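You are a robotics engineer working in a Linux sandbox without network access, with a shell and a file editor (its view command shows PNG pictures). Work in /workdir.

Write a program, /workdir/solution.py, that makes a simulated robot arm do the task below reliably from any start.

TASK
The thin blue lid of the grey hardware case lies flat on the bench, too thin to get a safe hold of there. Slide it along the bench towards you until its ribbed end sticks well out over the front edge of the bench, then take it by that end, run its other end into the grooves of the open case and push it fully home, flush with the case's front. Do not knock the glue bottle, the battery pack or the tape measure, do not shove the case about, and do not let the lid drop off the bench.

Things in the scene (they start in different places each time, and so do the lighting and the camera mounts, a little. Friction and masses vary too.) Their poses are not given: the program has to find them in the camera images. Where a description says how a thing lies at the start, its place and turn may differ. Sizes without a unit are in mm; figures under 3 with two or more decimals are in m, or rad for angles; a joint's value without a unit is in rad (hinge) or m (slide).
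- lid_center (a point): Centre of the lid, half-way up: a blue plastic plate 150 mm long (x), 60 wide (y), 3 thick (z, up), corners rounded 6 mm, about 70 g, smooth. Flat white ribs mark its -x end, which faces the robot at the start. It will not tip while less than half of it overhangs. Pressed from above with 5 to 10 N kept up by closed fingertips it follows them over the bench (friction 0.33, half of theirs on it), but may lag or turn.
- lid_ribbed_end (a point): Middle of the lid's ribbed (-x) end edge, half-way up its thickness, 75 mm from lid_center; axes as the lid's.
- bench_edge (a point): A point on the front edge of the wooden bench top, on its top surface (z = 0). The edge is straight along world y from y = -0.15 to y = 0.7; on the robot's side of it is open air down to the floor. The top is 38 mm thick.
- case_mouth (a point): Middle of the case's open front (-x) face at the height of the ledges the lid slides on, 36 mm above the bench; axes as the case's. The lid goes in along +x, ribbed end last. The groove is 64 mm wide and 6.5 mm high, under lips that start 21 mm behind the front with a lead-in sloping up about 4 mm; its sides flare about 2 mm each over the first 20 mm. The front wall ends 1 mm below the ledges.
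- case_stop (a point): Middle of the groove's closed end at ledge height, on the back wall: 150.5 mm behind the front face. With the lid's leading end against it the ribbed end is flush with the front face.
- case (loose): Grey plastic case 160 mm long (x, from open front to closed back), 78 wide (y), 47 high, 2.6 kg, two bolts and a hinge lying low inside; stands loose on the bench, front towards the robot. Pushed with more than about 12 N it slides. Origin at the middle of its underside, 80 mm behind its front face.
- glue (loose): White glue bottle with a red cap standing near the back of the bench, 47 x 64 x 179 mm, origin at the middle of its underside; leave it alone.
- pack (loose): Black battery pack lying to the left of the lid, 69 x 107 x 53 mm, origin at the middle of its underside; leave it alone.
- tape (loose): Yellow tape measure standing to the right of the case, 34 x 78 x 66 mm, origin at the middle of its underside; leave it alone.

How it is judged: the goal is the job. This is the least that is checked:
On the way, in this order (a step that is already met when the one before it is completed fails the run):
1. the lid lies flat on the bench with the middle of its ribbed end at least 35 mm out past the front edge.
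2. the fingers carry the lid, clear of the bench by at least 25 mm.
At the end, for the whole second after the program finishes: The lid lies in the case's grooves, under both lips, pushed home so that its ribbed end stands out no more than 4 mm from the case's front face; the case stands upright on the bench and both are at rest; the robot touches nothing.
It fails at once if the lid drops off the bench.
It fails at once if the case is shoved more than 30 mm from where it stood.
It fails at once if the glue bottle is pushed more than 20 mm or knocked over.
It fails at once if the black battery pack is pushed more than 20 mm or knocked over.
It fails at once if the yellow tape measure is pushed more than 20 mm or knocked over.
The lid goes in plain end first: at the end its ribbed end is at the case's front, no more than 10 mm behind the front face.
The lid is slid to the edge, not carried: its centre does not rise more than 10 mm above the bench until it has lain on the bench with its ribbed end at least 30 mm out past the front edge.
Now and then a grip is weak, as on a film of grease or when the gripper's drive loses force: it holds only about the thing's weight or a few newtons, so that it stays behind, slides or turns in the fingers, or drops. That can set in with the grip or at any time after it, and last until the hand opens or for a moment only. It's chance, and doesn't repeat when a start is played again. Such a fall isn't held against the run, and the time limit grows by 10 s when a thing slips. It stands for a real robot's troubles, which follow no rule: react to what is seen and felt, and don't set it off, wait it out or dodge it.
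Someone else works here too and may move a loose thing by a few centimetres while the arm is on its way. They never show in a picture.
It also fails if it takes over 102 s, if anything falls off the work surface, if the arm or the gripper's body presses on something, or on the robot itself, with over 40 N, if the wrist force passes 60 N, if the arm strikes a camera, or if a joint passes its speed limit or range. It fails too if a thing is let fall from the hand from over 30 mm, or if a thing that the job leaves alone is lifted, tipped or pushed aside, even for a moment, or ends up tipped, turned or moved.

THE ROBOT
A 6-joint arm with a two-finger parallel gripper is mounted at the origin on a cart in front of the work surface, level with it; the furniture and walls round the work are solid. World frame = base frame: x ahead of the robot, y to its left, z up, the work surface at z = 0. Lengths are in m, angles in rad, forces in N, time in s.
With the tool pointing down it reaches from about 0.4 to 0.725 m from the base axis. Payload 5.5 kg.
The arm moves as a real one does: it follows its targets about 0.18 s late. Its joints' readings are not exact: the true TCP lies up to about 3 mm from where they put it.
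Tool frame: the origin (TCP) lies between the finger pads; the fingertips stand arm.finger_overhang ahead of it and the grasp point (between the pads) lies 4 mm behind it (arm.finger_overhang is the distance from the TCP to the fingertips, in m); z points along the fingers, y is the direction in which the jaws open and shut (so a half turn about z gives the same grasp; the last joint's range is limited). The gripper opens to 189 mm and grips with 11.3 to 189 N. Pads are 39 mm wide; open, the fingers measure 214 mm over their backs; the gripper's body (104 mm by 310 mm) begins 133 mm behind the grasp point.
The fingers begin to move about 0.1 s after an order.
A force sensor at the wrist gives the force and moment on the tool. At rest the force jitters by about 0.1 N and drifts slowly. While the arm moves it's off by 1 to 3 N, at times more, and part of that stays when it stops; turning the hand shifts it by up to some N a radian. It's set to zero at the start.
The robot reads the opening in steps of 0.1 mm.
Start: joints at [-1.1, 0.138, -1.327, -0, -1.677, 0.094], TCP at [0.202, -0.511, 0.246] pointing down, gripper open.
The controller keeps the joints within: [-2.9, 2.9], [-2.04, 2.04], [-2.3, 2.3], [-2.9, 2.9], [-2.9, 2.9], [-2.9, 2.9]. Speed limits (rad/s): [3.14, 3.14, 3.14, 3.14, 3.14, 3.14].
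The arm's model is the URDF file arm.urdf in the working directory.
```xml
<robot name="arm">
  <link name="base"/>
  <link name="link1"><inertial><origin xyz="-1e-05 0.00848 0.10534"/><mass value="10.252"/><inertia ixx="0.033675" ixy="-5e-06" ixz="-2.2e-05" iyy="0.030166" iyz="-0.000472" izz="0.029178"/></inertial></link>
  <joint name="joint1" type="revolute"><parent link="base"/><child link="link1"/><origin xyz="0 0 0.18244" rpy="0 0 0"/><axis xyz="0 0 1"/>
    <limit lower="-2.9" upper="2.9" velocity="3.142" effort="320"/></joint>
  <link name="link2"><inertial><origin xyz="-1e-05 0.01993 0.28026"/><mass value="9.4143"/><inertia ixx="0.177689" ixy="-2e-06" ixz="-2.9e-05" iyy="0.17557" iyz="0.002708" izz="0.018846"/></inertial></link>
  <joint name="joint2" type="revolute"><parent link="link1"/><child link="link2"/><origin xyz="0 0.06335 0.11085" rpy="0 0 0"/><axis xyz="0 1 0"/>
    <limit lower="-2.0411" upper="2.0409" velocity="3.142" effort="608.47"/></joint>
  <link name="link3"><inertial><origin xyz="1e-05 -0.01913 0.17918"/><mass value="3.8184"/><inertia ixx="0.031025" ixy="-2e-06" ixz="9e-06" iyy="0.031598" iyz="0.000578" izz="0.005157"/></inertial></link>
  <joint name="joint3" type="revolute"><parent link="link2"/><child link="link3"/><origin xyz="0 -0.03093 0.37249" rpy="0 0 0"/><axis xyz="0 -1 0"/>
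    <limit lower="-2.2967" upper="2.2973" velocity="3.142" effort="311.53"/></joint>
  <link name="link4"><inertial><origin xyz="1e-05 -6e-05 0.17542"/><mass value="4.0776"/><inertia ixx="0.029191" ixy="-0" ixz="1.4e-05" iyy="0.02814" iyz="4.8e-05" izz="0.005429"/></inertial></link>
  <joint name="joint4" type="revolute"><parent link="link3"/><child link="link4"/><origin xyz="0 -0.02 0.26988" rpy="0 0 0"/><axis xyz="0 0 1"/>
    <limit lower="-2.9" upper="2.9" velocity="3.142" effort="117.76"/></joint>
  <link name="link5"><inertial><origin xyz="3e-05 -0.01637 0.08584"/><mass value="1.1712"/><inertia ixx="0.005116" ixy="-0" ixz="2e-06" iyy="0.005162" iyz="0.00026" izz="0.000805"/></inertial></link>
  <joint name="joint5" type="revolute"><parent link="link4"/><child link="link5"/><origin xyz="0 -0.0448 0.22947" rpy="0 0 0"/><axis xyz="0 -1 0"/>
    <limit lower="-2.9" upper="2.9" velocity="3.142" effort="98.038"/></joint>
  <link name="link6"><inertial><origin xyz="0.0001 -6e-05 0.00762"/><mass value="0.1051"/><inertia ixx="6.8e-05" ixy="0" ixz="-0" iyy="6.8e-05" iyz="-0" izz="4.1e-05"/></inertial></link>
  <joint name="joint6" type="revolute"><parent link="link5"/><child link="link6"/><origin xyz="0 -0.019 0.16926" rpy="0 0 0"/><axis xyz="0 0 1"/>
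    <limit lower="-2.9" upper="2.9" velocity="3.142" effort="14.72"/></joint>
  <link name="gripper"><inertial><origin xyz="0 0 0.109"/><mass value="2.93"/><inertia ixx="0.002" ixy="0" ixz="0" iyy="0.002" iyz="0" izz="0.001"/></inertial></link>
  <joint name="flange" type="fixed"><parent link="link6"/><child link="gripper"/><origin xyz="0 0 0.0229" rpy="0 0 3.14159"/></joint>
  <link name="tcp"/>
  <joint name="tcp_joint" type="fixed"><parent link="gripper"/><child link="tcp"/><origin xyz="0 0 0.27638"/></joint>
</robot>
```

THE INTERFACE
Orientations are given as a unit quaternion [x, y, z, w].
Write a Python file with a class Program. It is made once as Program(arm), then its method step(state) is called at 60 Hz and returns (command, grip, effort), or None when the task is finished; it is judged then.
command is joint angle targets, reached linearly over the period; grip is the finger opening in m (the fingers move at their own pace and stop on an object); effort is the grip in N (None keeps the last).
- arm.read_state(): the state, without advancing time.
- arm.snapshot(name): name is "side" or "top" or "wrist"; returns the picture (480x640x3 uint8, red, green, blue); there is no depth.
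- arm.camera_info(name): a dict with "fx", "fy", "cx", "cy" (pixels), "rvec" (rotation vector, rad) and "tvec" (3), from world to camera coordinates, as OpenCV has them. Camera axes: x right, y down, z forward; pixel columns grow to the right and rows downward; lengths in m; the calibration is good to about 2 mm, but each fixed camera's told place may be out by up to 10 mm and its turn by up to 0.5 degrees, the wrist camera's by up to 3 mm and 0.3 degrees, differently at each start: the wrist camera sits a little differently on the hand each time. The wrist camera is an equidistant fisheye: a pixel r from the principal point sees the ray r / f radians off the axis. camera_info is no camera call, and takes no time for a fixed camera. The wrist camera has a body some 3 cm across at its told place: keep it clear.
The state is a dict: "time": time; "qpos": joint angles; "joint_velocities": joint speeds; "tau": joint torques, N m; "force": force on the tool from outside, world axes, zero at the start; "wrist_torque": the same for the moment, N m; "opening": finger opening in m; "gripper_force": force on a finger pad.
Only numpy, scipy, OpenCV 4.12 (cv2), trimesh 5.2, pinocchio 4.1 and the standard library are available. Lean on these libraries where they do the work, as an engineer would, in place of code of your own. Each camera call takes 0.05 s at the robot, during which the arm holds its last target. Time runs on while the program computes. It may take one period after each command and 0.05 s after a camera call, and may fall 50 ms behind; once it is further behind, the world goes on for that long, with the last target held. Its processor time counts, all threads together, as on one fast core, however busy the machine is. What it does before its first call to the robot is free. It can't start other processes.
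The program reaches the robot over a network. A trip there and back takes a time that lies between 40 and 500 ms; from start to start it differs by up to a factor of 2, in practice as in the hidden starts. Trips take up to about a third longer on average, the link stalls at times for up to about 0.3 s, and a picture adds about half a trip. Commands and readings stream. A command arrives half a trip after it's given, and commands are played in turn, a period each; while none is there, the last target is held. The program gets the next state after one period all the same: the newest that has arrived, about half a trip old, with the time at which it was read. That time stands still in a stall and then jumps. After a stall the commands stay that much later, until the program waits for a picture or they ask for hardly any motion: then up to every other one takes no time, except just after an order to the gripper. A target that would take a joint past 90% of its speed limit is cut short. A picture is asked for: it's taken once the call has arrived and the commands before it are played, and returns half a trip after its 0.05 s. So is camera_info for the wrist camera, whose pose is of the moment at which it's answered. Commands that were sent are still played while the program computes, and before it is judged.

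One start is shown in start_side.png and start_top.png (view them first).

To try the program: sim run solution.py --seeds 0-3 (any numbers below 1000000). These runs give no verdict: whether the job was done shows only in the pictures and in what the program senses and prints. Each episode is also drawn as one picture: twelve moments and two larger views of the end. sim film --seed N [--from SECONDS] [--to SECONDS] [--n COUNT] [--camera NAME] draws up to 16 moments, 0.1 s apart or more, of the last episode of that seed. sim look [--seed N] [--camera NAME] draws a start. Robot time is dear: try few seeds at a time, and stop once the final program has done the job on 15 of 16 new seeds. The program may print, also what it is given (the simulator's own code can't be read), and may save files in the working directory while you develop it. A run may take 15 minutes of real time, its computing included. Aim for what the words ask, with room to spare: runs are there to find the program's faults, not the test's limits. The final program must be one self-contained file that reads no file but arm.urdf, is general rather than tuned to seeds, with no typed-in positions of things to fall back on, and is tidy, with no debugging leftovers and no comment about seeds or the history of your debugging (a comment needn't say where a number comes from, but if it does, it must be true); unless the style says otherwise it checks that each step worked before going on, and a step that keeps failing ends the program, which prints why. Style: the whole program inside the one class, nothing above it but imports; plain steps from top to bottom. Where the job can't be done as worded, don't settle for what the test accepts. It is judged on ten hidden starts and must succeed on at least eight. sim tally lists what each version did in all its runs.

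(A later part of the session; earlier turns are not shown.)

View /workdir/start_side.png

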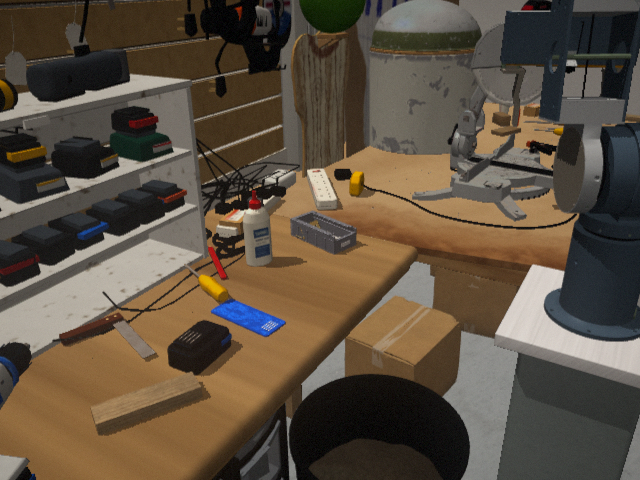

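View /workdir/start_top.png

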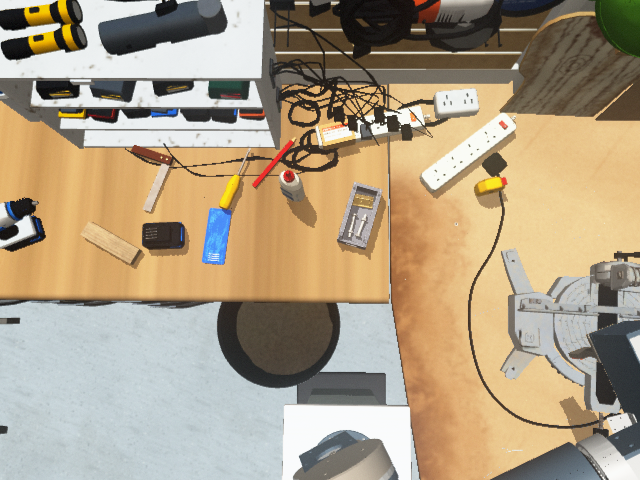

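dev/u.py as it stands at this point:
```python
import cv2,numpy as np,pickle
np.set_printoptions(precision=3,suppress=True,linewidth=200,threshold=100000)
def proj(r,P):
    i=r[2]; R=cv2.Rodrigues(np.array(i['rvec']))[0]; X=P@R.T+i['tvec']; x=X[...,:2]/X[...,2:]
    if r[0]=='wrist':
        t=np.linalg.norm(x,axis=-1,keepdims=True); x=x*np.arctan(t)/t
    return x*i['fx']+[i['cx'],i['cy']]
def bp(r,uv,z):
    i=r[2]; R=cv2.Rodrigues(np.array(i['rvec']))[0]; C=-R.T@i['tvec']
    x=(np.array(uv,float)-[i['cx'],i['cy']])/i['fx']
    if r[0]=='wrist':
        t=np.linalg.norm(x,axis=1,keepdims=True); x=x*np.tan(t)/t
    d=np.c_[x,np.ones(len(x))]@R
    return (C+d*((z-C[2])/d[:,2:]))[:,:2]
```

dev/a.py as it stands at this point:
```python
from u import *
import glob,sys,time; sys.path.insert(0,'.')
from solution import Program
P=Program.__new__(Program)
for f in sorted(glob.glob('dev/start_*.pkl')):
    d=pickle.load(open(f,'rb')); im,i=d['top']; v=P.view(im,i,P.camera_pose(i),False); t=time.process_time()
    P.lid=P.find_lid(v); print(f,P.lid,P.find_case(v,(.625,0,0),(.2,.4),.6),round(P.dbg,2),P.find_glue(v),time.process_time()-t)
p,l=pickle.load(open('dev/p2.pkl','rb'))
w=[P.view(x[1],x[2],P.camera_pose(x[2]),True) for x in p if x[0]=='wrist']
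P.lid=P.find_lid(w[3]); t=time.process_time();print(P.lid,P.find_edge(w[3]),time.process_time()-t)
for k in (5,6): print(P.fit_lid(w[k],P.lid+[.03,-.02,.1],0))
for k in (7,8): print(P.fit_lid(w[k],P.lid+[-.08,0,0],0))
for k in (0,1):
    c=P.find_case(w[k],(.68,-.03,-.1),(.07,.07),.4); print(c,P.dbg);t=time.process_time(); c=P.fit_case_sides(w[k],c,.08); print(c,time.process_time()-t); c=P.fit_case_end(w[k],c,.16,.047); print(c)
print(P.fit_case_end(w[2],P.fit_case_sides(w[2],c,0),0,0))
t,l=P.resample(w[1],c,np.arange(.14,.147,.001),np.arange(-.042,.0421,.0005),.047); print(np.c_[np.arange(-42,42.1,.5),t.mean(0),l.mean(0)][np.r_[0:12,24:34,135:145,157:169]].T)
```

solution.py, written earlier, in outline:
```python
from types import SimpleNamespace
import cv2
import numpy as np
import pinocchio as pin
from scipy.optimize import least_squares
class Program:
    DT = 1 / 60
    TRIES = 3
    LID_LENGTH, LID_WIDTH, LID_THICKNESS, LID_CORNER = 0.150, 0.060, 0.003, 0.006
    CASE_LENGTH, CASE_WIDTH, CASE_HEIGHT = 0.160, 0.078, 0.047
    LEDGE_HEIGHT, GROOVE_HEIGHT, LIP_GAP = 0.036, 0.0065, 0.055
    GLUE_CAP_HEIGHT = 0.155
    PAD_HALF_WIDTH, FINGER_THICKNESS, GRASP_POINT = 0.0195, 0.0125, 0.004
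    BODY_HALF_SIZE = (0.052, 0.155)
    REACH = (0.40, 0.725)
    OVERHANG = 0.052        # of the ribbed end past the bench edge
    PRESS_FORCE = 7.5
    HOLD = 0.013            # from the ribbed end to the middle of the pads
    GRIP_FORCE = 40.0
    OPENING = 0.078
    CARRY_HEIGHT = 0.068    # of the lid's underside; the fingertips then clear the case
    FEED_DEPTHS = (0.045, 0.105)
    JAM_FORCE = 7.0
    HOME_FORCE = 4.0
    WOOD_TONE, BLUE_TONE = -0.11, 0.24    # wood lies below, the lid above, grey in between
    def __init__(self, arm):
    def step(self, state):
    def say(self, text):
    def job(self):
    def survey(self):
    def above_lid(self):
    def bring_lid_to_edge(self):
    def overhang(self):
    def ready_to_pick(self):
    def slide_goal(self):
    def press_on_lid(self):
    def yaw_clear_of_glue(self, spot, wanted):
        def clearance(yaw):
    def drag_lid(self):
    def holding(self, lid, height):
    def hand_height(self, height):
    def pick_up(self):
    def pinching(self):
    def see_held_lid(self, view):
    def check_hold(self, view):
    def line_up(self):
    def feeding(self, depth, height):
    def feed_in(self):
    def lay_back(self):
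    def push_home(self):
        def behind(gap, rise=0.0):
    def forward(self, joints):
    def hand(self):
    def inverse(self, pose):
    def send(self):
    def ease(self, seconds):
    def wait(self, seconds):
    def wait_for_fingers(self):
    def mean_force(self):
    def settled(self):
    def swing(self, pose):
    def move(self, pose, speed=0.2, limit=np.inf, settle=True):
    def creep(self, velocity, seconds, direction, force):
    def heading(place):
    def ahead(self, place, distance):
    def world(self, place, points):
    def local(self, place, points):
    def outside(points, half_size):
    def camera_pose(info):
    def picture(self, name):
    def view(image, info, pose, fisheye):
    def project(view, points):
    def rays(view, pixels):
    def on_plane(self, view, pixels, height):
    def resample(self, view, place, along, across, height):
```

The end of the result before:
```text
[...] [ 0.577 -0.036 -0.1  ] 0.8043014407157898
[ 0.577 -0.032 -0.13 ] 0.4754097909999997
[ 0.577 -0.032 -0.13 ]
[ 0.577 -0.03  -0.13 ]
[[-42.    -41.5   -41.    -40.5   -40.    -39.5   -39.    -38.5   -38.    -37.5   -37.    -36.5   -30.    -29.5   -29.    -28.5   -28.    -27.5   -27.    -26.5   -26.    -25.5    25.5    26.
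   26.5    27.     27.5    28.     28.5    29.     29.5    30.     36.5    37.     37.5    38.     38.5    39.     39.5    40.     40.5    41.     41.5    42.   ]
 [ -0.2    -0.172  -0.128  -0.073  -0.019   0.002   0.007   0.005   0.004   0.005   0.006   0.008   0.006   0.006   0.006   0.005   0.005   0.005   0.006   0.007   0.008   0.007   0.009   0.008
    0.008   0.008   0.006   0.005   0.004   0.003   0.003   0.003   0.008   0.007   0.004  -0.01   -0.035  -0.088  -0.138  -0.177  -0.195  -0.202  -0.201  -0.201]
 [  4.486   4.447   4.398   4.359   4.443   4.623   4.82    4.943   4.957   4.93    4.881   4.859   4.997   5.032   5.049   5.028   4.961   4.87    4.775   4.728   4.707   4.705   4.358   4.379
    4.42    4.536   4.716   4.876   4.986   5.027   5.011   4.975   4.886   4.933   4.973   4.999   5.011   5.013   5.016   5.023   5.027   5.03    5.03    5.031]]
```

```bash
cd /workdir; cat > dev/show.py <<'E'
from u import *
import sys,glob,os,itertools
f='dev/run_%s.pkl'%sys.argv[1] if sys.argv[1]!='last' else max(glob.glob('dev/run_*.pkl'),key=os.path.getmtime)
p,l=pickle.load(open(f,'rb'))
if len(sys.argv)>2:
    for i,(n,r) in enumerate(l):
        if any(k in n for k in sys.argv[3:]) and i%int(sys.argv[2])==0:
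            print('%-42s %5.2f tgt %6.1f %6.1f %6.2f act %6.1f %6.1f %6.2f F %5.1f %5.1f %5.1f op %.1f %.1f'%(n[-42:],r[0],*r[1:4]*1e3,*r[5:8]*1e3,*r[8:11],r[11]*1e3,r[12]))
else:
    for n,g in itertools.groupby(l,key=lambda x:x[0]):
        a=np.array([x[1] for x in g]); print('%-55s %5.1f %4.1f'%(n,a[0,0],a[-1,0]-a[0,0]),a[:,8:11].min(0).round(1),a[:,8:11].max(0).round(1))
    w=[cv2.putText(x[0][:370,80:560].copy(),'%.1f'%x[4],(5,360),0,.7,(255,255,0),2) for x in p[4:]]
    while len(w)%4: w.append(w[0]*0)
    cv2.imwrite('dev/w.png',np.vstack([np.hstack(w[i:i+4]) for i in range(0,len(w),4)])[:,:,::-1])
E
sim run dev/wrap.py --seeds 0; python3 dev/show.py last; python3 dev/show.py last 12 creep drag pick_up feed_in
```

View /workdir/dev/w.png

```text
seed 0: ran (59.71 s, 0.38 s of it while the program computed)
  peaks (forces smoothed over 0.04 s; joint_speed as a share of its limit): {'wrist_N': 10.8, 'joint_speed': 0.34}
  printed:
    id 53629
       0.3 fit_lid [ 0.5793  0.2392 -0.2573  0.    ] 
       0.3 find_case [ 0.58   -0.0333 -0.16  ] 0.7840677499771118
       0.3 find_glue [0.7164 0.1027] 
       3.8 find_edge [0.4133 0.018 ] 
       4.2 find_edge [0.4133 0.002 ] 
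       5.4 fit_lid [ 0.5737  0.2394 -0.2502  0.    ] 
       5.4 yaw_clear_of_glue -0.2501898066736684 
       7.6 fit_lid [ 0.5735  0.2397 -0.2551  0.    ] 
       11.4 fit_lid [ 0.5723  0.2397 -0.2543  0.    ] 
       16.6 fit_lid [ 0.4367  0.2376 -0.0056  0.    ] 
       18.7 fit_lid [ 0.4364  0.2372 -0.0066  0.    ] 
     18.7 s  The ribbed end overhangs by 52 mm.
     23.2 s  The lid has slipped out of the fingers.
       25.4 fit_lid [ 0.4663  0.2478 -0.1435  0.    ] 
       25.4 yaw_clear_of_glue -0.1434968576621503 
       27.6 fit_lid [ 0.4667  0.248  -0.1434  0.    ] 
       31.7 fit_lid [ 0.465   0.2481 -0.144   0.    ] 
       33.9 fit_lid [ 0.4367  0.2471 -0.0041  0.    ] 
       36.0 fit_lid [ 0.4363  0.2468 -0.0068  0.    ] 
     36.0 s  The ribbed end overhangs by 52 mm.
       40.5 fit_lid [ 0.4757  0.2461 -0.004  -0.0394] 
     40.5 s  The lid has slipped in the fingers: -2.3 degrees, 1 mm.
       41.8 fit_lid [ 0.4656  0.2467  0.0031 -0.0385] 
       47.1 fit_lid [0.4368 0.2471 0.0018 0.    ] 
       49.0 fit_lid [0.437  0.2467 0.0022 0.    ] 
     49.0 s  The ribbed end overhangs by 51 mm.
       53.4 fit_lid [ 0.476   0.2468  0.0058 -0.0378] 
     53.4 s  The lid has slipped in the fingers: -2.2 degrees, 1 mm.
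       54.8 fit_lid [ 0.4654  0.2467  0.004  -0.0383] 
     58.2 s  Giving up: the lid could not be brought into the grooves.
    herr 0.0005879575965182619 jerr 0.018000000000000058 mount [ 0.0875  0.0034 -0.2362]
seed 0 drawn, picture: /workdir/pics/film_16_0.png
1 run
survey/swing/move                                         2.8  0.5 [-2.2 -0.5 -0.9] [-0.   2.6  0.8]
bring_lid_to_edge/move                                    3.4  1.8 [-1.1 -0.6 -0.5] [-0.6 -0.   0.2]
bring_lid_to_edge/press_on_lid/move                       5.2  2.9 [-2.6 -1.9 -1.4] [1.6 1.3 2.6]
bring_lid_to_edge/press_on_lid/wait                       8.0  0.2 [-1.9 -0.1 -0.6] [0.1 0.5 0.1]
bring_lid_to_edge/press_on_lid/mean_force                 8.2  0.2 [-1.3 -0.9 -0.6] [-0.8  0.   0.7]
bring_lid_to_edge/press_on_lid/creep                      8.4  2.6 [-1.1 -0.6 -0.4] [0.2 0.2 2. ]
bring_lid_to_edge/drag_lid                               11.1  5.3 [-0.5 -1.   2.3] [2.1 1.  8.2]
bring_lid_to_edge/move                                   16.4  2.0 [-3.2 -1.4 -3.1] [3.  2.6 7.8]
pick_up/move                                             18.5  2.0 [-1.5 -0.9 -1.5] [-0.1  0.6  1. ]
pick_up/wait_for_fingers/wait                            20.5  0.6 [-0.6 -0.5 -0.6] [-0.  -0.   0.3]
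pick_up/move                                             21.2  1.8 [-2.9 -1.7 -2.3] [0.7 1.1 1.4]
lay_back/move                                            23.0  0.7 [-1.2 -0.5 -0.7] [-0.1  0.4  0.1]
bring_lid_to_edge/move                                   23.7  1.5 [-2.3 -0.8 -2.9] [0.3 0.7 2.4]
bring_lid_to_edge/press_on_lid/move                      25.2  2.9 [-3.2 -2.3 -2. ] [1.5 1.4 3. ]
bring_lid_to_edge/press_on_lid/wait                      28.1  0.2 [-1.7 -0.5 -1.3] [0.7 0.5 0.4]
bring_lid_to_edge/press_on_lid/mean_force                28.2  0.2 [-1.9 -0.4 -1.2] [-0.5  0.3  0.3]
bring_lid_to_edge/press_on_lid/creep                     28.4  2.9 [-1.2 -0.5 -0.7] [0.3 0.6 1.8]
bring_lid_to_edge/drag_lid                               31.3  2.3 [ 0.3 -1.   2.1] [ 2.3  0.7 10.8]
bring_lid_to_edge/move                                   33.7  2.1 [-3.  -1.9 -2.7] [2.7 0.6 7.2]
pick_up/move                                             35.8  2.0 [-1.5 -1.1 -0.7] [0.1 0.7 0.8]
pick_up/wait_for_fingers/wait                            37.8  0.7 [-1.1 -0.5 -0.1] [-0.6  0.2  0.6]
pick_up/move                                             38.5  1.7 [-3.2 -1.2 -2.2] [0.7 1.1 1.4]
lay_back/move                                            40.2  3.6 [-2.8 -1.2 -2.2] [1.2 0.8 3. ]
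lay_back/wait_for_fingers/wait                           43.9  0.8 [-1.  -0.5 -0.6] [-0.4  0.1  0.2]
lay_back/move                                            44.7  0.8 [-3.2 -1.9 -3.6] [1.2 1.4 0.2]
bring_lid_to_edge/move                                   45.5  3.3 [-2.3 -1.5 -2.3] [1.3 2.5 4.2]
pick_up/move                                             48.7  2.0 [-1.5 -0.7 -1. ] [0.2 0.7 1.1]
pick_up/wait_for_fingers/wait                            50.9  0.6 [-1.1 -0.5 -0.4] [-0.4  0.2  0.3]
pick_up/move                                             51.5  1.6 [-2.3 -1.2 -2.8] [1.6 1.5 1.4]
lay_back/move                                            53.2  3.6 [-2.2 -1.5 -1.9] [1.2 0.7 2.2]
lay_back/wait_for_fingers/wait                           56.8  0.6 [-1.5 -0.4 -0.5] [-0.6  0.3  0.7]
lay_back/move                                            57.4  0.8 [-2.4 -1.8 -3.5] [0.6 1.  1.1]
                                                         58.2  0.0 [-0.2 -0.2  0.4] [-0.2 -0.2  0.4]
bring_lid_to_edge/press_on_lid/creep        8.47 tgt  593.0  237.4  14.85 act  594.0  237.3  15.20 F  -1.0  -0.2   0.2 op 0.5 0.0
bring_lid_to_edge/press_on_lid/creep        8.67 tgt  592.1  237.4  14.55 act  593.5  237.5  15.05 F  -0.7  -0.4  -0.1 op 0.5 0.0
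bring_lid_to_edge/press_on_lid/creep        8.89 tgt  591.2  237.4  14.25 act  592.8  237.5  14.82 F  -0.7  -0.1   0.1 op 0.5 0.0
bring_lid_to_edge/press_on_lid/creep        9.07 tgt  590.3  237.4  13.95 act  592.0  237.5  14.55 F  -0.8  -0.4   0.2 op 0.5 0.0
bring_lid_to_edge/press_on_lid/creep        9.28 tgt  589.4  237.4  13.65 act  591.1  237.5  14.25 F  -0.7  -0.0   0.4 op 0.5 0.0
bring_lid_to_edge/press_on_lid/creep        9.45 tgt  588.5  237.4  13.35 act  590.4  237.5  13.98 F  -0.6  -0.1   0.0 op 0.5 0.0
bring_lid_to_edge/press_on_lid/creep        9.68 tgt  587.6  237.4  13.05 act  589.3  237.5  13.62 F  -0.5  -0.4  -0.0 op 0.5 0.0
bring_lid_to_edge/press_on_lid/creep        9.88 tgt  586.7  237.4  12.75 act  588.5  237.5  13.35 F  -0.6  -0.2   0.1 op 0.5 0.0
bring_lid_to_edge/press_on_lid/creep       10.09 tgt  585.8  237.4  12.45 act  587.5  237.5  13.02 F  -0.6  -0.3   0.3 op 0.5 0.0
bring_lid_to_edge/press_on_lid/creep       10.29 tgt  584.9  237.4  12.15 act  586.6  237.5  12.71 F  -0.4  -0.6   0.0 op 0.5 0.0
bring_lid_to_edge/press_on_lid/creep       10.49 tgt  584.0  237.4  11.85 act  585.7  237.5  12.41 F  -0.5  -0.3  -0.1 op 0.5 0.0
bring_lid_to_edge/press_on_lid/creep       10.69 tgt  583.1  237.4  11.55 act  584.8  237.5  12.12 F  -0.3  -0.1   0.5 op 0.5 0.0
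bring_lid_to_edge/press_on_lid/creep       10.89 tgt  582.2  237.4  11.25 act  583.9  237.5  11.82 F  -0.5  -0.2   0.5 op 0.5 0.0
bring_lid_to_edge/drag_lid                 11.40 tgt  581.5  237.4  11.02 act  582.3  237.7  11.70 F   0.8  -0.5   7.4 op 0.5 3.7
bring_lid_to_edge/drag_lid                 11.60 tgt  580.6  237.4  11.02 act  582.2  237.7  11.70 F   1.0  -0.4   7.4 op 0.5 3.9
bring_lid_to_edge/drag_lid                 11.78 tgt  578.5  237.4  11.03 act  581.9  237.7  11.70 F   1.4  -0.2   7.7 op 0.5 3.8
bring_lid_to_edge/drag_lid                 11.98 tgt  575.2  237.4  11.03 act  580.5  237.8  11.70 F   1.8  -0.1   7.3 op 0.5 3.8
bring_lid_to_edge/drag_lid                 12.19 tgt  570.8  237.4  11.02 act  577.9  237.8  11.70 F   1.4  -0.2   7.0 op 0.5 3.7
bring_lid_to_edge/drag_lid                 12.40 tgt  565.4  237.5  11.01 act  574.1  237.8  11.69 F   0.6   0.3   7.0 op 0.5 3.7
bring_lid_to_edge/drag_lid                 12.60 tgt  559.1  237.5  11.01 act  569.4  237.8  11.69 F   1.8   0.5   7.6 op 0.5 3.6
bring_lid_to_edge/drag_lid                 12.78 tgt  552.0  237.5  11.01 act  564.2  237.8  11.67 F   1.0   0.3   7.3 op 0.5 3.6
bring_lid_to_edge/drag_lid                 12.98 tgt  544.2  237.5  11.00 act  557.7  237.8  11.67 F   1.3  -0.6   7.3 op 0.5 3.5
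bring_lid_to_edge/drag_lid                 13.18 tgt  535.8  237.5  11.00 act  550.4  237.8  11.66 F   1.0   0.3   7.0 op 0.5 3.4
bring_lid_to_edge/drag_lid                 13.40 tgt  527.1  237.5  10.98 act  541.7  237.9  11.65 F   1.0   0.1   6.5 op 0.5 3.4
bring_lid_to_edge/drag_lid                 13.57 tgt  518.1  237.5  10.96 act  534.3  237.9  11.64 F   1.2  -0.3   6.2 op 0.5 3.4
bring_lid_to_edge/drag_lid                 13.79 tgt  509.1  237.6  10.94 act  524.8  237.9  11.63 F   0.5  -0.8   7.1 op 0.5 3.3
bring_lid_to_edge/drag_lid                 13.96 tgt  500.1  237.6  10.93 act  517.3  237.9  11.62 F  -0.5  -0.2   7.4 op 0.5 3.4
bring_lid_to_edge/drag_lid                 14.18 tgt  491.4  237.6  10.92 act  507.1  238.0  11.61 F   0.9   0.1   7.1 op 0.5 3.4
bring_lid_to_edge/drag_lid                 14.40 tgt  483.1  237.6  10.90 act  497.5  238.0  11.59 F   1.5  -1.0   6.4 op 0.5 3.3
bring_lid_to_edge/drag_lid                 14.60 tgt  475.3  237.6  10.89 act  488.9  238.0  11.59 F   1.0   0.2   6.6 op 0.5 3.4
bring_lid_to_edge/drag_lid                 14.77 tgt  468.2  237.6  10.87 act  482.1  238.0  11.57 F   1.2   0.3   7.3 op 0.5 3.4
bring_lid_to_edge/drag_lid                 15.00 tgt  462.0  237.6  10.85 act  473.3  238.0  11.56 F   0.5  -0.3   6.5 op 0.5 3.5
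bring_lid_to_edge/drag_lid                 15.18 tgt  456.7  237.7  10.85 act  467.4  238.1  11.56 F   0.8   0.1   7.3 op 0.5 3.5
bring_lid_to_edge/drag_lid                 15.40 tgt  452.4  237.7  10.84 act  460.7  238.1  11.55 F   1.0  -0.4   7.2 op 0.5 3.6
bring_lid_to_edge/drag_lid                 15.59 tgt  449.3  237.7  10.83 act  455.9  238.1  11.54 F   1.2  -0.7   7.3 op 0.5 3.6
bring_lid_to_edge/drag_lid                 15.79 tgt  447.2  237.7  10.83 act  452.0  238.1  11.54 F   1.7   0.2   6.9 op 0.5 3.7
bring_lid_to_edge/drag_lid                 16.00 tgt  446.4  237.7  10.83 act  449.2  238.1  11.53 F   1.1   0.2   7.6 op 0.5 3.7
bring_lid_to_edge/drag_lid                 16.19 tgt  446.4  237.7  10.83 act  447.6  238.1  11.53 F   1.4   0.0   7.3 op 0.5 3.8
pick_up/move                               18.48 tgt  374.7  237.9  28.18 act  374.7  237.9  28.21 F  -0.5  -0.5  -0.1 op 78.0 0.0
pick_up/move                               18.92 tgt  374.6  237.8  23.51 act  374.7  237.9  28.21 F  -0.7  -0.3  -0.1 op 78.0 0.0
pick_up/move                               19.11 tgt  374.4  237.7  18.35 act  375.0  238.2  27.15 F  -0.6  -0.6   0.4 op 78.0 0.0
pick_up/move                               19.32 tgt  374.4  237.7  17.03 act  375.4  238.0  22.47 F  -0.9  -0.3  -0.6 op 78.0 0.0
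pick_up/move                               19.49 tgt  374.4  237.7  12.93 act  374.9  237.6  19.14 F  -0.4  -0.4  -0.1 op 78.0 0.0
pick_up/move                               19.72 tgt  374.4  237.7   7.23 act  374.7  237.5  15.74 F  -1.0  -0.1   0.6 op 78.0 0.0
pick_up/move                               19.91 tgt  374.4  237.7   1.87 act  374.7  237.5  11.19 F  -0.8  -0.3   0.2 op 78.0 0.0
pick_up/move                               20.10 tgt  374.4  237.7  -1.35 act  374.6  237.4   5.80 F  -0.5  -0.4  -0.1 op 78.0 0.0
pick_up/move                               20.28 tgt  374.4  237.7  -1.78 act  374.6  237.4   1.35 F  -0.9  -0.6  -0.0 op 78.0 0.0
pick_up/wait_for_fingers/wait              20.52 tgt  374.4  237.7  -1.78 act  374.6  237.4  -1.38 F  -0.6  -0.4  -0.2 op 78.0 0.0
pick_up/wait_for_fingers/wait              20.70 tgt  374.4  237.7  -1.78 act  374.6  237.5  -1.68 F  -0.3  -0.2  -0.3 op 78.0 0.0
pick_up/wait_for_fingers/wait              20.91 tgt  374.4  237.7  -1.78 act  374.6  237.5  -1.72 F  -0.2  -0.1   0.0 op 59.0 40.0
pick_up/wait_for_fingers/wait              21.12 tgt  374.4  237.7  -1.78 act  374.6  237.5  -1.72 F  -0.4  -0.3   0.1 op 59.0 40.0
pick_up/move                               21.31 tgt  374.4  237.7   1.84 act  374.6  237.5  -1.72 F  -0.4  -0.3  -0.2 op 59.0 40.0
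pick_up/move                               21.50 tgt  374.4  237.7   9.23 act  374.6  237.5  -1.72 F  -0.4  -0.2  -0.0 op 59.0 40.0
pick_up/move                               21.73 tgt  376.9  237.6  13.64 act  370.9  234.4   0.99 F  -1.7  -0.9  -1.2 op 59.0 40.0
pick_up/move                               21.88 tgt  390.2  237.5  32.26 act  372.8  236.0   6.99 F  -0.9  -0.5  -0.2 op 59.0 40.0
pick_up/move                               22.10 tgt  406.4  237.4  54.99 act  380.7  238.6  20.22 F  -1.2  -0.7   0.4 op 59.0 40.0
pick_up/move                               22.15 tgt  414.4  237.4  66.14 act  384.1  238.8  24.90 F  -1.1   0.4  -1.5 op 59.0 40.0
pick_up/move                               22.52 tgt  414.4  237.4  66.22 act  403.9  237.7  51.63 F  -1.5   0.1  -1.9 op 59.0 40.0
pick_up/move                               22.73 tgt  414.4  237.4  66.22 act  411.7  237.6  62.36 F  -0.4  -0.4   0.6 op 59.0 40.0
pick_up/move                               22.92 tgt  414.4  237.4  66.22 act  414.1  237.5  65.75 F  -0.6   0.2  -0.2 op 59.0 40.0
bring_lid_to_edge/press_on_lid/creep       28.42 tgt  486.2  246.6  14.97 act  487.3  246.5  15.53 F  -1.2   0.1   0.3 op 0.5 0.0
bring_lid_to_edge/press_on_lid/creep       28.42 tgt  485.3  246.6  14.67 act  487.3  246.5  15.53 F  -1.2   0.1   0.3 op 0.5 0.0
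bring_lid_to_edge/press_on_lid/creep       28.82 tgt  484.4  246.6  14.37 act  486.3  246.7  15.04 F  -0.6   0.1  -0.1 op 0.5 0.0
bring_lid_to_edge/press_on_lid/creep       29.04 tgt  483.5  246.6  14.07 act  485.7  246.7  14.83 F  -0.3   0.1  -0.0 op 0.5 0.0
bring_lid_to_edge/press_on_lid/creep       29.25 tgt  482.6  246.6  13.77 act  484.8  246.7  14.52 F  -0.8   0.0   0.1 op 0.5 0.0
bring_lid_to_edge/press_on_lid/creep       29.43 tgt  481.7  246.6  13.47 act  484.0  246.7  14.25 F  -0.5  -0.3   0.1 op 0.5 0.0
bring_lid_to_edge/press_on_lid/creep       29.65 tgt  480.8  246.6  13.17 act  483.0  246.7  13.93 F  -0.4   0.0  -0.7 op 0.5 0.0
bring_lid_to_edge/press_on_lid/creep       29.82 tgt  479.9  246.6  12.87 act  482.2  246.7  13.68 F  -0.6   0.6  -0.1 op 0.5 0.0
bring_lid_to_edge/press_on_lid/creep       30.02 tgt  479.0  246.6  12.57 act  481.3  246.7  13.36 F  -0.6   0.3   0.0 op 0.5 0.0
bring_lid_to_edge/press_on_lid/creep       30.15 tgt  478.1  246.6  12.27 act  480.7  246.7  13.16 F  -0.7  -0.1   0.2 op 0.5 0.0
bring_lid_to_edge/press_on_lid/creep       30.42 tgt  477.2  246.6  11.97 act  479.5  246.7  12.78 F  -0.1  -0.0  -0.1 op 0.5 0.0
bring_lid_to_edge/press_on_lid/creep       30.63 tgt  476.3  246.6  11.67 act  478.6  246.7  12.45 F  -0.6  -0.3  -0.0 op 0.5 0.0
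bring_lid_to_edge/press_on_lid/creep       30.85 tgt  475.4  246.6  11.37 act  477.6  246.7  12.12 F  -0.2   0.2   0.3 op 0.5 0.0
bring_lid_to_edge/press_on_lid/creep       31.04 tgt  474.5  246.6  11.07 act  476.7  246.7  11.84 F  -0.4  -0.2  -0.0 op 0.5 0.0
bring_lid_to_edge/press_on_lid/creep       31.24 tgt  473.6  246.6  10.77 act  475.9  246.7  11.59 F   0.1  -0.0   1.1 op 0.5 0.6
bring_lid_to_edge/drag_lid                 31.82 tgt  472.7  246.6  10.76 act  474.4  247.1  11.56 F   2.1  -0.7  10.6 op 0.5 5.2
bring_lid_to_edge/drag_lid                 32.04 tgt  470.1  246.7  10.83 act  474.3  247.2  11.56 F   2.2  -0.5  10.4 op 0.5 5.2
bring_lid_to_edge/drag_lid                 32.25 tgt  465.9  246.7  10.89 act  473.9  247.2  11.57 F   2.3  -0.1   9.9 op 0.5 5.0
bring_lid_to_edge/drag_lid                 32.45 tgt  460.8  246.8  10.94 act  472.0  247.2  11.56 F   1.6   0.1   9.1 op 0.5 4.7
bring_lid_to_edge/drag_lid                 32.67 tgt  455.5  246.8  10.98 act  468.0  247.2  11.55 F   1.5  -0.6   8.1 op 0.5 4.2
bring_lid_to_edge/drag_lid                 32.86 tgt  450.8  246.9  11.00 act  463.4  247.2  11.56 F   0.8  -0.1   7.4 op 0.5 3.9
bring_lid_to_edge/drag_lid                 33.06 tgt  447.5  246.9  11.01 act  458.1  247.3  11.55 F   0.8   0.1   7.5 op 0.5 3.6
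bring_lid_to_edge/drag_lid                 33.23 tgt  446.0  247.0  11.01 act  453.7  247.3  11.54 F   1.4  -0.1   7.1 op 0.5 3.5
bring_lid_to_edge/drag_lid                 33.45 tgt  445.9  247.0  11.01 act  449.4  247.3  11.54 F   0.7   0.4   6.9 op 0.5 3.4
pick_up/move                               36.17 tgt  374.6  247.3  25.59 act  374.7  247.4  28.07 F  -0.8  -0.2   0.3 op 78.0 0.0
pick_up/move                               36.37 tgt  374.3  247.2  19.26 act  374.8  247.5  27.66 F  -1.0  -0.4   0.3 op 78.0 0.0
pick_up/move                               36.56 tgt  374.3  247.2  17.66 act  375.2  248.0  24.69 F  -0.2  -0.2   0.5 op 78.0 0.0
pick_up/move                               36.76 tgt  374.3  247.2  14.43 act  374.6  247.5  19.66 F  -1.0  -0.1  -0.2 op 78.0 0.0
pick_up/move                               36.95 tgt  374.3  247.2   9.07 act  374.4  247.4  17.03 F  -0.1   0.4   0.5 op 78.0 0.0
pick_up/move                               37.17 tgt  374.3  247.2   3.37 act  374.2  247.3  12.15 F  -0.7  -0.5   0.4 op 78.0 0.0
pick_up/move                               37.38 tgt  374.3  247.2  -0.73 act  374.2  247.2   6.92 F  -0.0  -0.3   0.5 op 78.0 0.0
pick_up/move                               37.54 tgt  374.3  247.2  -1.91 act  374.2  247.2   2.60 F  -0.5  -0.8  -0.3 op 78.0 0.0
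pick_up/move                               37.77 tgt  374.3  247.2  -1.91 act  374.4  247.0  -1.06 F  -1.2  -0.7  -0.1 op 78.0 0.0
pick_up/wait_for_fingers/wait              37.96 tgt  374.3  247.2  -1.91 act  374.5  247.0  -1.76 F  -0.6  -0.3   0.2 op 78.0 0.0
pick_up/wait_for_fingers/wait              38.17 tgt  374.3  247.2  -1.91 act  374.5  247.0  -1.85 F  -0.7  -0.2   0.1 op 61.6 0.0
pick_up/wait_for_fingers/wait              38.38 tgt  374.3  247.2  -1.91 act  374.5  247.0  -1.85 F  -0.7  -0.4  -0.0 op 59.0 40.0
pick_up/move                               38.57 tgt  374.3  247.2  -1.27 act  374.5  247.0  -1.85 F  -0.6  -0.2   0.4 op 59.0 40.0
pick_up/move                               38.77 tgt  374.3  247.2   5.81 act  374.5  247.0  -1.85 F  -0.6  -0.3   0.3 op 59.0 40.0
pick_up/move                               38.97 tgt  374.3  247.2  10.16 act  373.2  245.9  -1.60 F  -0.2   0.7  -0.5 op 59.0 40.0
pick_up/move                               39.17 tgt  382.3  247.1  21.31 act  371.5  244.5   2.68 F  -1.7   0.4  -0.9 op 59.0 40.0
pick_up/move                               39.38 tgt  398.5  247.0  44.04 act  374.0  246.6   9.66 F  -1.2  -0.0  -1.4 op 59.0 40.0
pick_up/move                               39.57 tgt  411.8  246.9  62.66 act  383.4  248.5  24.30 F  -1.7   0.5  -1.2 op 59.0 40.0
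pick_up/move                               39.73 tgt  414.3  246.9  66.09 act  396.3  248.0  41.69 F  -0.5  -0.9   0.2 op 59.0 40.0
pick_up/move                               39.97 tgt  414.3  246.9  66.09 act  411.1  247.4  61.83 F  -0.3  -0.2   0.2 op 59.0 40.0
pick_up/move                               40.17 tgt  414.3  246.9  66.09 act  414.1  246.8  65.73 F  -0.5   0.1  -0.6 op 59.0 40.0
pick_up/move                               49.12 tgt  374.9  246.9  25.59 act  375.0  246.9  28.16 F  -0.3   0.1   0.3 op 78.0 0.0
pick_up/move                               49.33 tgt  375.0  246.6  19.26 act  375.0  246.9  27.45 F  -0.5   0.6   1.0 op 78.0 0.0
pick_up/move                               49.52 tgt  375.0  246.6  17.66 act  375.0  246.8  22.58 F  -0.8  -0.3   0.5 op 78.0 0.0
pick_up/move                               49.73 tgt  375.0  246.6  14.43 act  374.9  246.7  18.67 F  -0.6  -0.3   0.1 op 78.0 0.0
pick_up/move                               49.90 tgt  375.0  246.6   9.07 act  374.9  246.8  16.90 F  -0.6  -0.3   0.2 op 78.0 0.0
pick_up/move                               50.12 tgt  375.0  246.6   3.37 act  374.9  246.8  12.56 F  -0.6   0.1   0.0 op 78.0 0.0
pick_up/move                               50.31 tgt  375.0  246.6  -0.73 act  374.9  246.8   7.52 F  -0.6  -0.5  -0.4 op 78.0 0.0
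pick_up/move                               50.52 tgt  375.0  246.6  -1.91 act  374.9  246.7   2.08 F  -0.8  -0.2  -0.8 op 78.0 0.0
pick_up/move                               50.72 tgt  375.0  246.6  -1.91 act  375.1  246.5  -1.06 F  -0.7   0.0  -0.4 op 78.0 0.0
pick_up/wait_for_fingers/wait              50.91 tgt  375.0  246.6  -1.91 act  375.2  246.4  -1.78 F  -0.7  -0.3   0.1 op 78.0 0.0
pick_up/wait_for_fingers/wait              51.12 tgt  375.0  246.6  -1.91 act  375.2  246.4  -1.85 F  -0.6  -0.3  -0.2 op 76.8 0.0
pick_up/wait_for_fingers/wait              51.33 tgt  375.0  246.6  -1.91 act  375.2  246.4  -1.87 F  -0.9  -0.1   0.3 op 59.1 40.0
pick_up/move                               51.52 tgt  375.0  246.6  -1.87 act  375.2  246.4  -1.87 F  -0.7  -0.0   0.2 op 59.1 40.0
pick_up/move                               51.73 tgt  375.0  246.6   3.74 act  375.2  246.4  -1.87 F  -0.7  -0.0   0.3 op 59.1 40.0
pick_up/move                               51.91 tgt  375.0  246.6   9.93 act  375.2  246.3  -1.86 F   0.4   1.2  -0.0 op 59.1 40.0
pick_up/move                               52.12 tgt  379.9  246.6  16.93 act  371.6  243.4   2.17 F  -1.9  -0.7  -1.2 op 59.1 40.0
pick_up/move                               52.31 tgt  395.0  246.6  38.09 act  374.8  245.2   9.42 F  -1.6  -0.6  -2.0 op 59.1 40.0
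pick_up/move                               52.52 tgt  410.1  246.7  59.25 act  386.4  246.9  26.33 F  -1.3  -1.2  -1.0 op 59.1 40.0
pick_up/move                               52.70 tgt  415.0  246.7  66.09 act  399.4  246.8  44.29 F  -0.5   0.3  -0.7 op 59.1 40.0
pick_up/move                               52.92 tgt  415.0  246.7  66.09 act  412.3  247.0  62.39 F   0.2  -0.5   0.7 op 59.1 40.0
pick_up/move                               53.12 tgt  415.0  246.7  66.09 act  414.6  246.8  65.70 F  -0.8   0.0  -0.4 op 59.1 40.0
```

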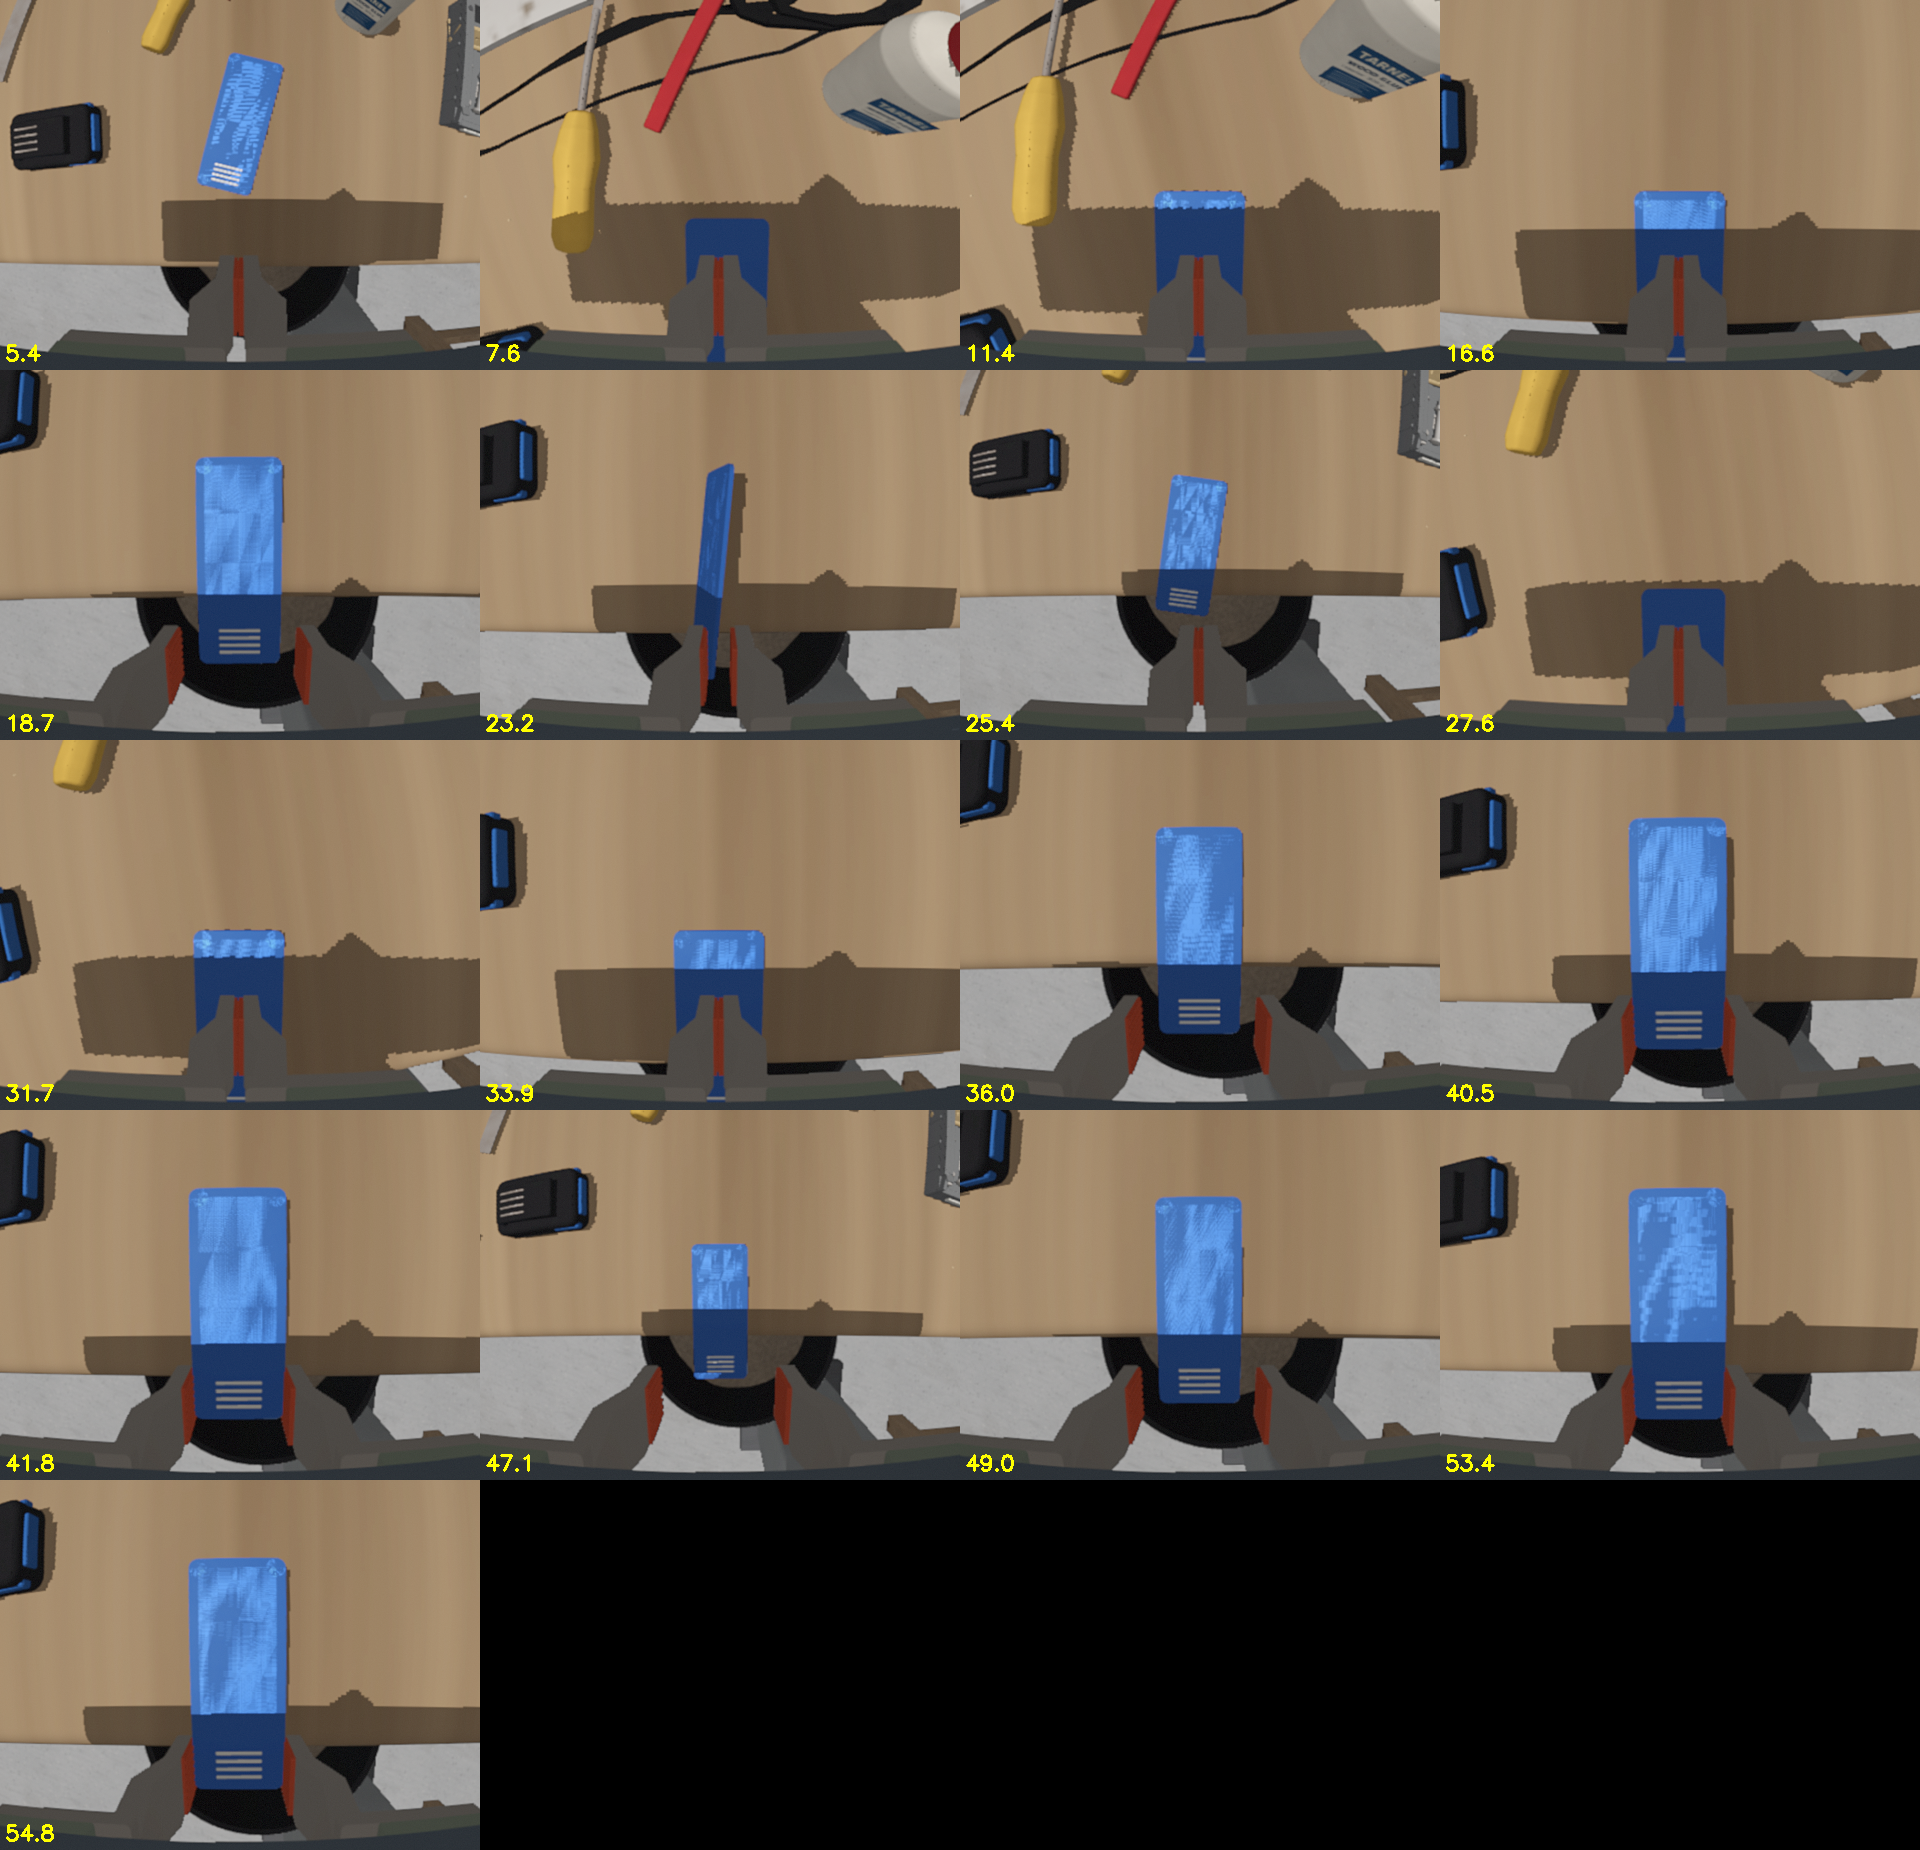

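```bash
cd /workdir; python3 dev/show.py last 1 pick_up lay_back | awk '$2>22.7 && $2<23.4' | cut -c40-; sim film --seed 0 --from 22.2 --to 23.4 --n 12 --camera wrist; cat >> dev/u.py <<'E'
def load(i):
    import sys; sys.path.insert(0,'.')
    import pinocchio as pin
    from solution import Program
    P=Program.__new__(Program); p,l=pickle.load(open('dev/run_%s.pkl'%i,'rb'))
    return P,p,[P.view(x[0],x[1],pin.SE3(x[2]),x[3]) for x in p]
E
cat > dev/a.py <<'E'
from u import *
P,p,v=load(53629)
for mode in (0,1):
  for k in (8,14,15,16,18,19):
    h=v[k].pose.translation[2]-.2362+.0025
    if k in (8,14,18): h=0
    if mode:
        im=cv2.GaussianBlur(p[k][0].astype('f4'),(0,0),.6); d=im[...,2]-im[...,0]; K=np.ones((5,5))
        t=v[k].tone; rim=(cv2.dilate(t,K)>.24)&(cv2.erode(t,K)<.24)
        hi,lo=cv2.dilate(d,K),cv2.erode(d,K)
        v[k].tone=np.where(rim,.24+(d-lo)/(hi-lo+1e-3)-.5,t)
    print(mode,p[k][4],h.__round__(4),P.fit_lid(v[k],p[k][5],h,True)*1000)
E
python3 dev/a.py; ls -t pics | head -1
```

```text
    22.71 tgt  414.4  237.4  66.22 act  411.1  237.6  61.64 F   0.5   0.0   0.4 op 59.0 40.0
    22.73 tgt  414.4  237.4  66.22 act  411.7  237.6  62.36 F  -0.4  -0.4   0.6 op 59.0 40.0
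    22.74 tgt  414.4  237.4  66.22 act  412.1  237.6  63.00 F  -0.2  -0.1   1.0 op 59.0 40.0
    22.76 tgt  414.4  237.4  66.22 act  412.5  237.6  63.54 F  -0.5   0.1   0.8 op 59.0 40.0
    22.77 tgt  414.4  237.4  66.22 act  412.9  237.6  64.00 F  -0.1  -0.3   0.1 op 59.0 40.0
    22.79 tgt  414.4  237.4  66.22 act  413.2  237.6  64.39 F  -0.0   0.1  -0.1 op 59.0 40.0
    22.79 tgt  414.4  237.4  66.22 act  413.2  237.6  64.39 F  -0.0   0.1  -0.1 op 59.0 40.0
    22.81 tgt  414.4  237.4  66.22 act  413.4  237.6  64.71 F  -0.5   0.2   0.0 op 59.0 40.0
    22.82 tgt  414.4  237.4  66.22 act  413.6  237.6  64.97 F  -0.1   0.9  -0.4 op 59.0 40.0
    22.84 tgt  414.4  237.4  66.22 act  413.7  237.5  65.19 F  -0.0   0.4  -0.2 op 59.0 40.0
    22.85 tgt  414.4  237.4  66.22 act  413.8  237.5  65.28 F  -0.1   0.4  -0.3 op 59.0 40.0
    22.87 tgt  414.4  237.4  66.22 act  413.9  237.5  65.44 F   0.1   0.7  -0.2 op 59.0 40.0
    22.88 tgt  414.4  237.4  66.22 act  414.0  237.5  65.57 F  -0.4   0.4  -0.4 op 59.0 40.0
    22.92 tgt  414.4  237.4  66.22 act  414.1  237.5  65.75 F  -0.6   0.2  -0.2 op 59.0 40.0
    22.93 tgt  414.4  237.4  66.22 act  414.1  237.5  65.83 F  -0.9   0.6  -0.4 op 59.0 40.0
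    22.95 tgt  414.4  237.4  66.22 act  414.2  237.4  65.88 F  -0.8   0.1  -0.2 op 59.2 22.3
    22.97 tgt  414.4  237.4  66.26 act  414.3  237.5  66.19 F  -1.0  -0.2  -0.3 op 59.5 15.6
    23.22 tgt  414.4  237.4  66.39 act  414.3  237.5  66.19 F  -0.9   0.1  -0.1 op 1.1 0.0
    23.23 tgt  414.4  237.4  66.60 act  414.3  237.5  66.19 F  -0.8  -0.3   0.1 op 0.8 0.0
    23.25 tgt  414.4  237.4  66.90 act  414.3  237.5  66.20 F  -0.7  -0.0  -0.1 op 0.6 0.0
    23.27 tgt  414.4  237.4  67.27 act  414.3  237.5  66.20 F  -0.6  -0.1  -0.2 op 0.5 0.0
    23.28 tgt  414.4  237.4  67.72 act  414.3  237.5  66.19 F  -0.9  -0.2   0.1 op 0.5 0.0
    23.30 tgt  414.4  237.4  68.23 act  414.3  237.5  66.20 F  -0.7  -0.0   0.0 op 0.5 0.0
    23.32 tgt  414.4  237.4  68.81 act  414.3  237.5  66.20 F  -0.8   0.0   0.0 op 0.5 0.0
    23.33 tgt  414.4  237.4  69.44 act  414.3  237.5  66.19 F  -0.8  -0.0  -0.0 op 0.5 0.0
    23.35 tgt  414.4  237.4  70.12 act  414.4  237.5  66.21 F  -0.7   0.0  -0.0 op 0.5 0.0
    23.38 tgt  414.4  237.4  70.83 act  414.3  237.5  66.20 F  -0.8   0.1  -0.2 op 0.5 0.0
    23.39 tgt  414.4  237.4  71.57 act  414.4  237.5  66.20 F  -0.9   0.0  -0.3 op 0.5 0.0
picture: /workdir/pics/part_0_0.png
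0 18.725 0 [436.415 237.204  -5.791  -4.901]
0 36.0417 0 [436.282 246.743  -6.217   0.731]
0 40.4667 0.068 [475.676 246.093  -3.952 -39.35 ]
0 41.8417 0.025 [465.58  246.728   3.054 -38.503]
0 48.9917 0 [437.039 246.698   3.585   0.757]
0 53.425 0.0679 [476.038 246.803   5.826 -37.722]
1 18.725 0 [436.72  237.197  -3.673 -13.885]
1 36.0417 0 [436.585 246.725  -4.188 -14.163]
1 40.4667 0.068 [476.225 246.212  -2.8   -30.94 ]
1 41.8417 0.025 [466.071 246.853   3.542 -32.333]
1 48.9917 0 [437.389 246.742   5.968  -6.121]
1 53.425 0.0679 [476.575 246.933   6.846 -29.739]
part_0_0.png
```

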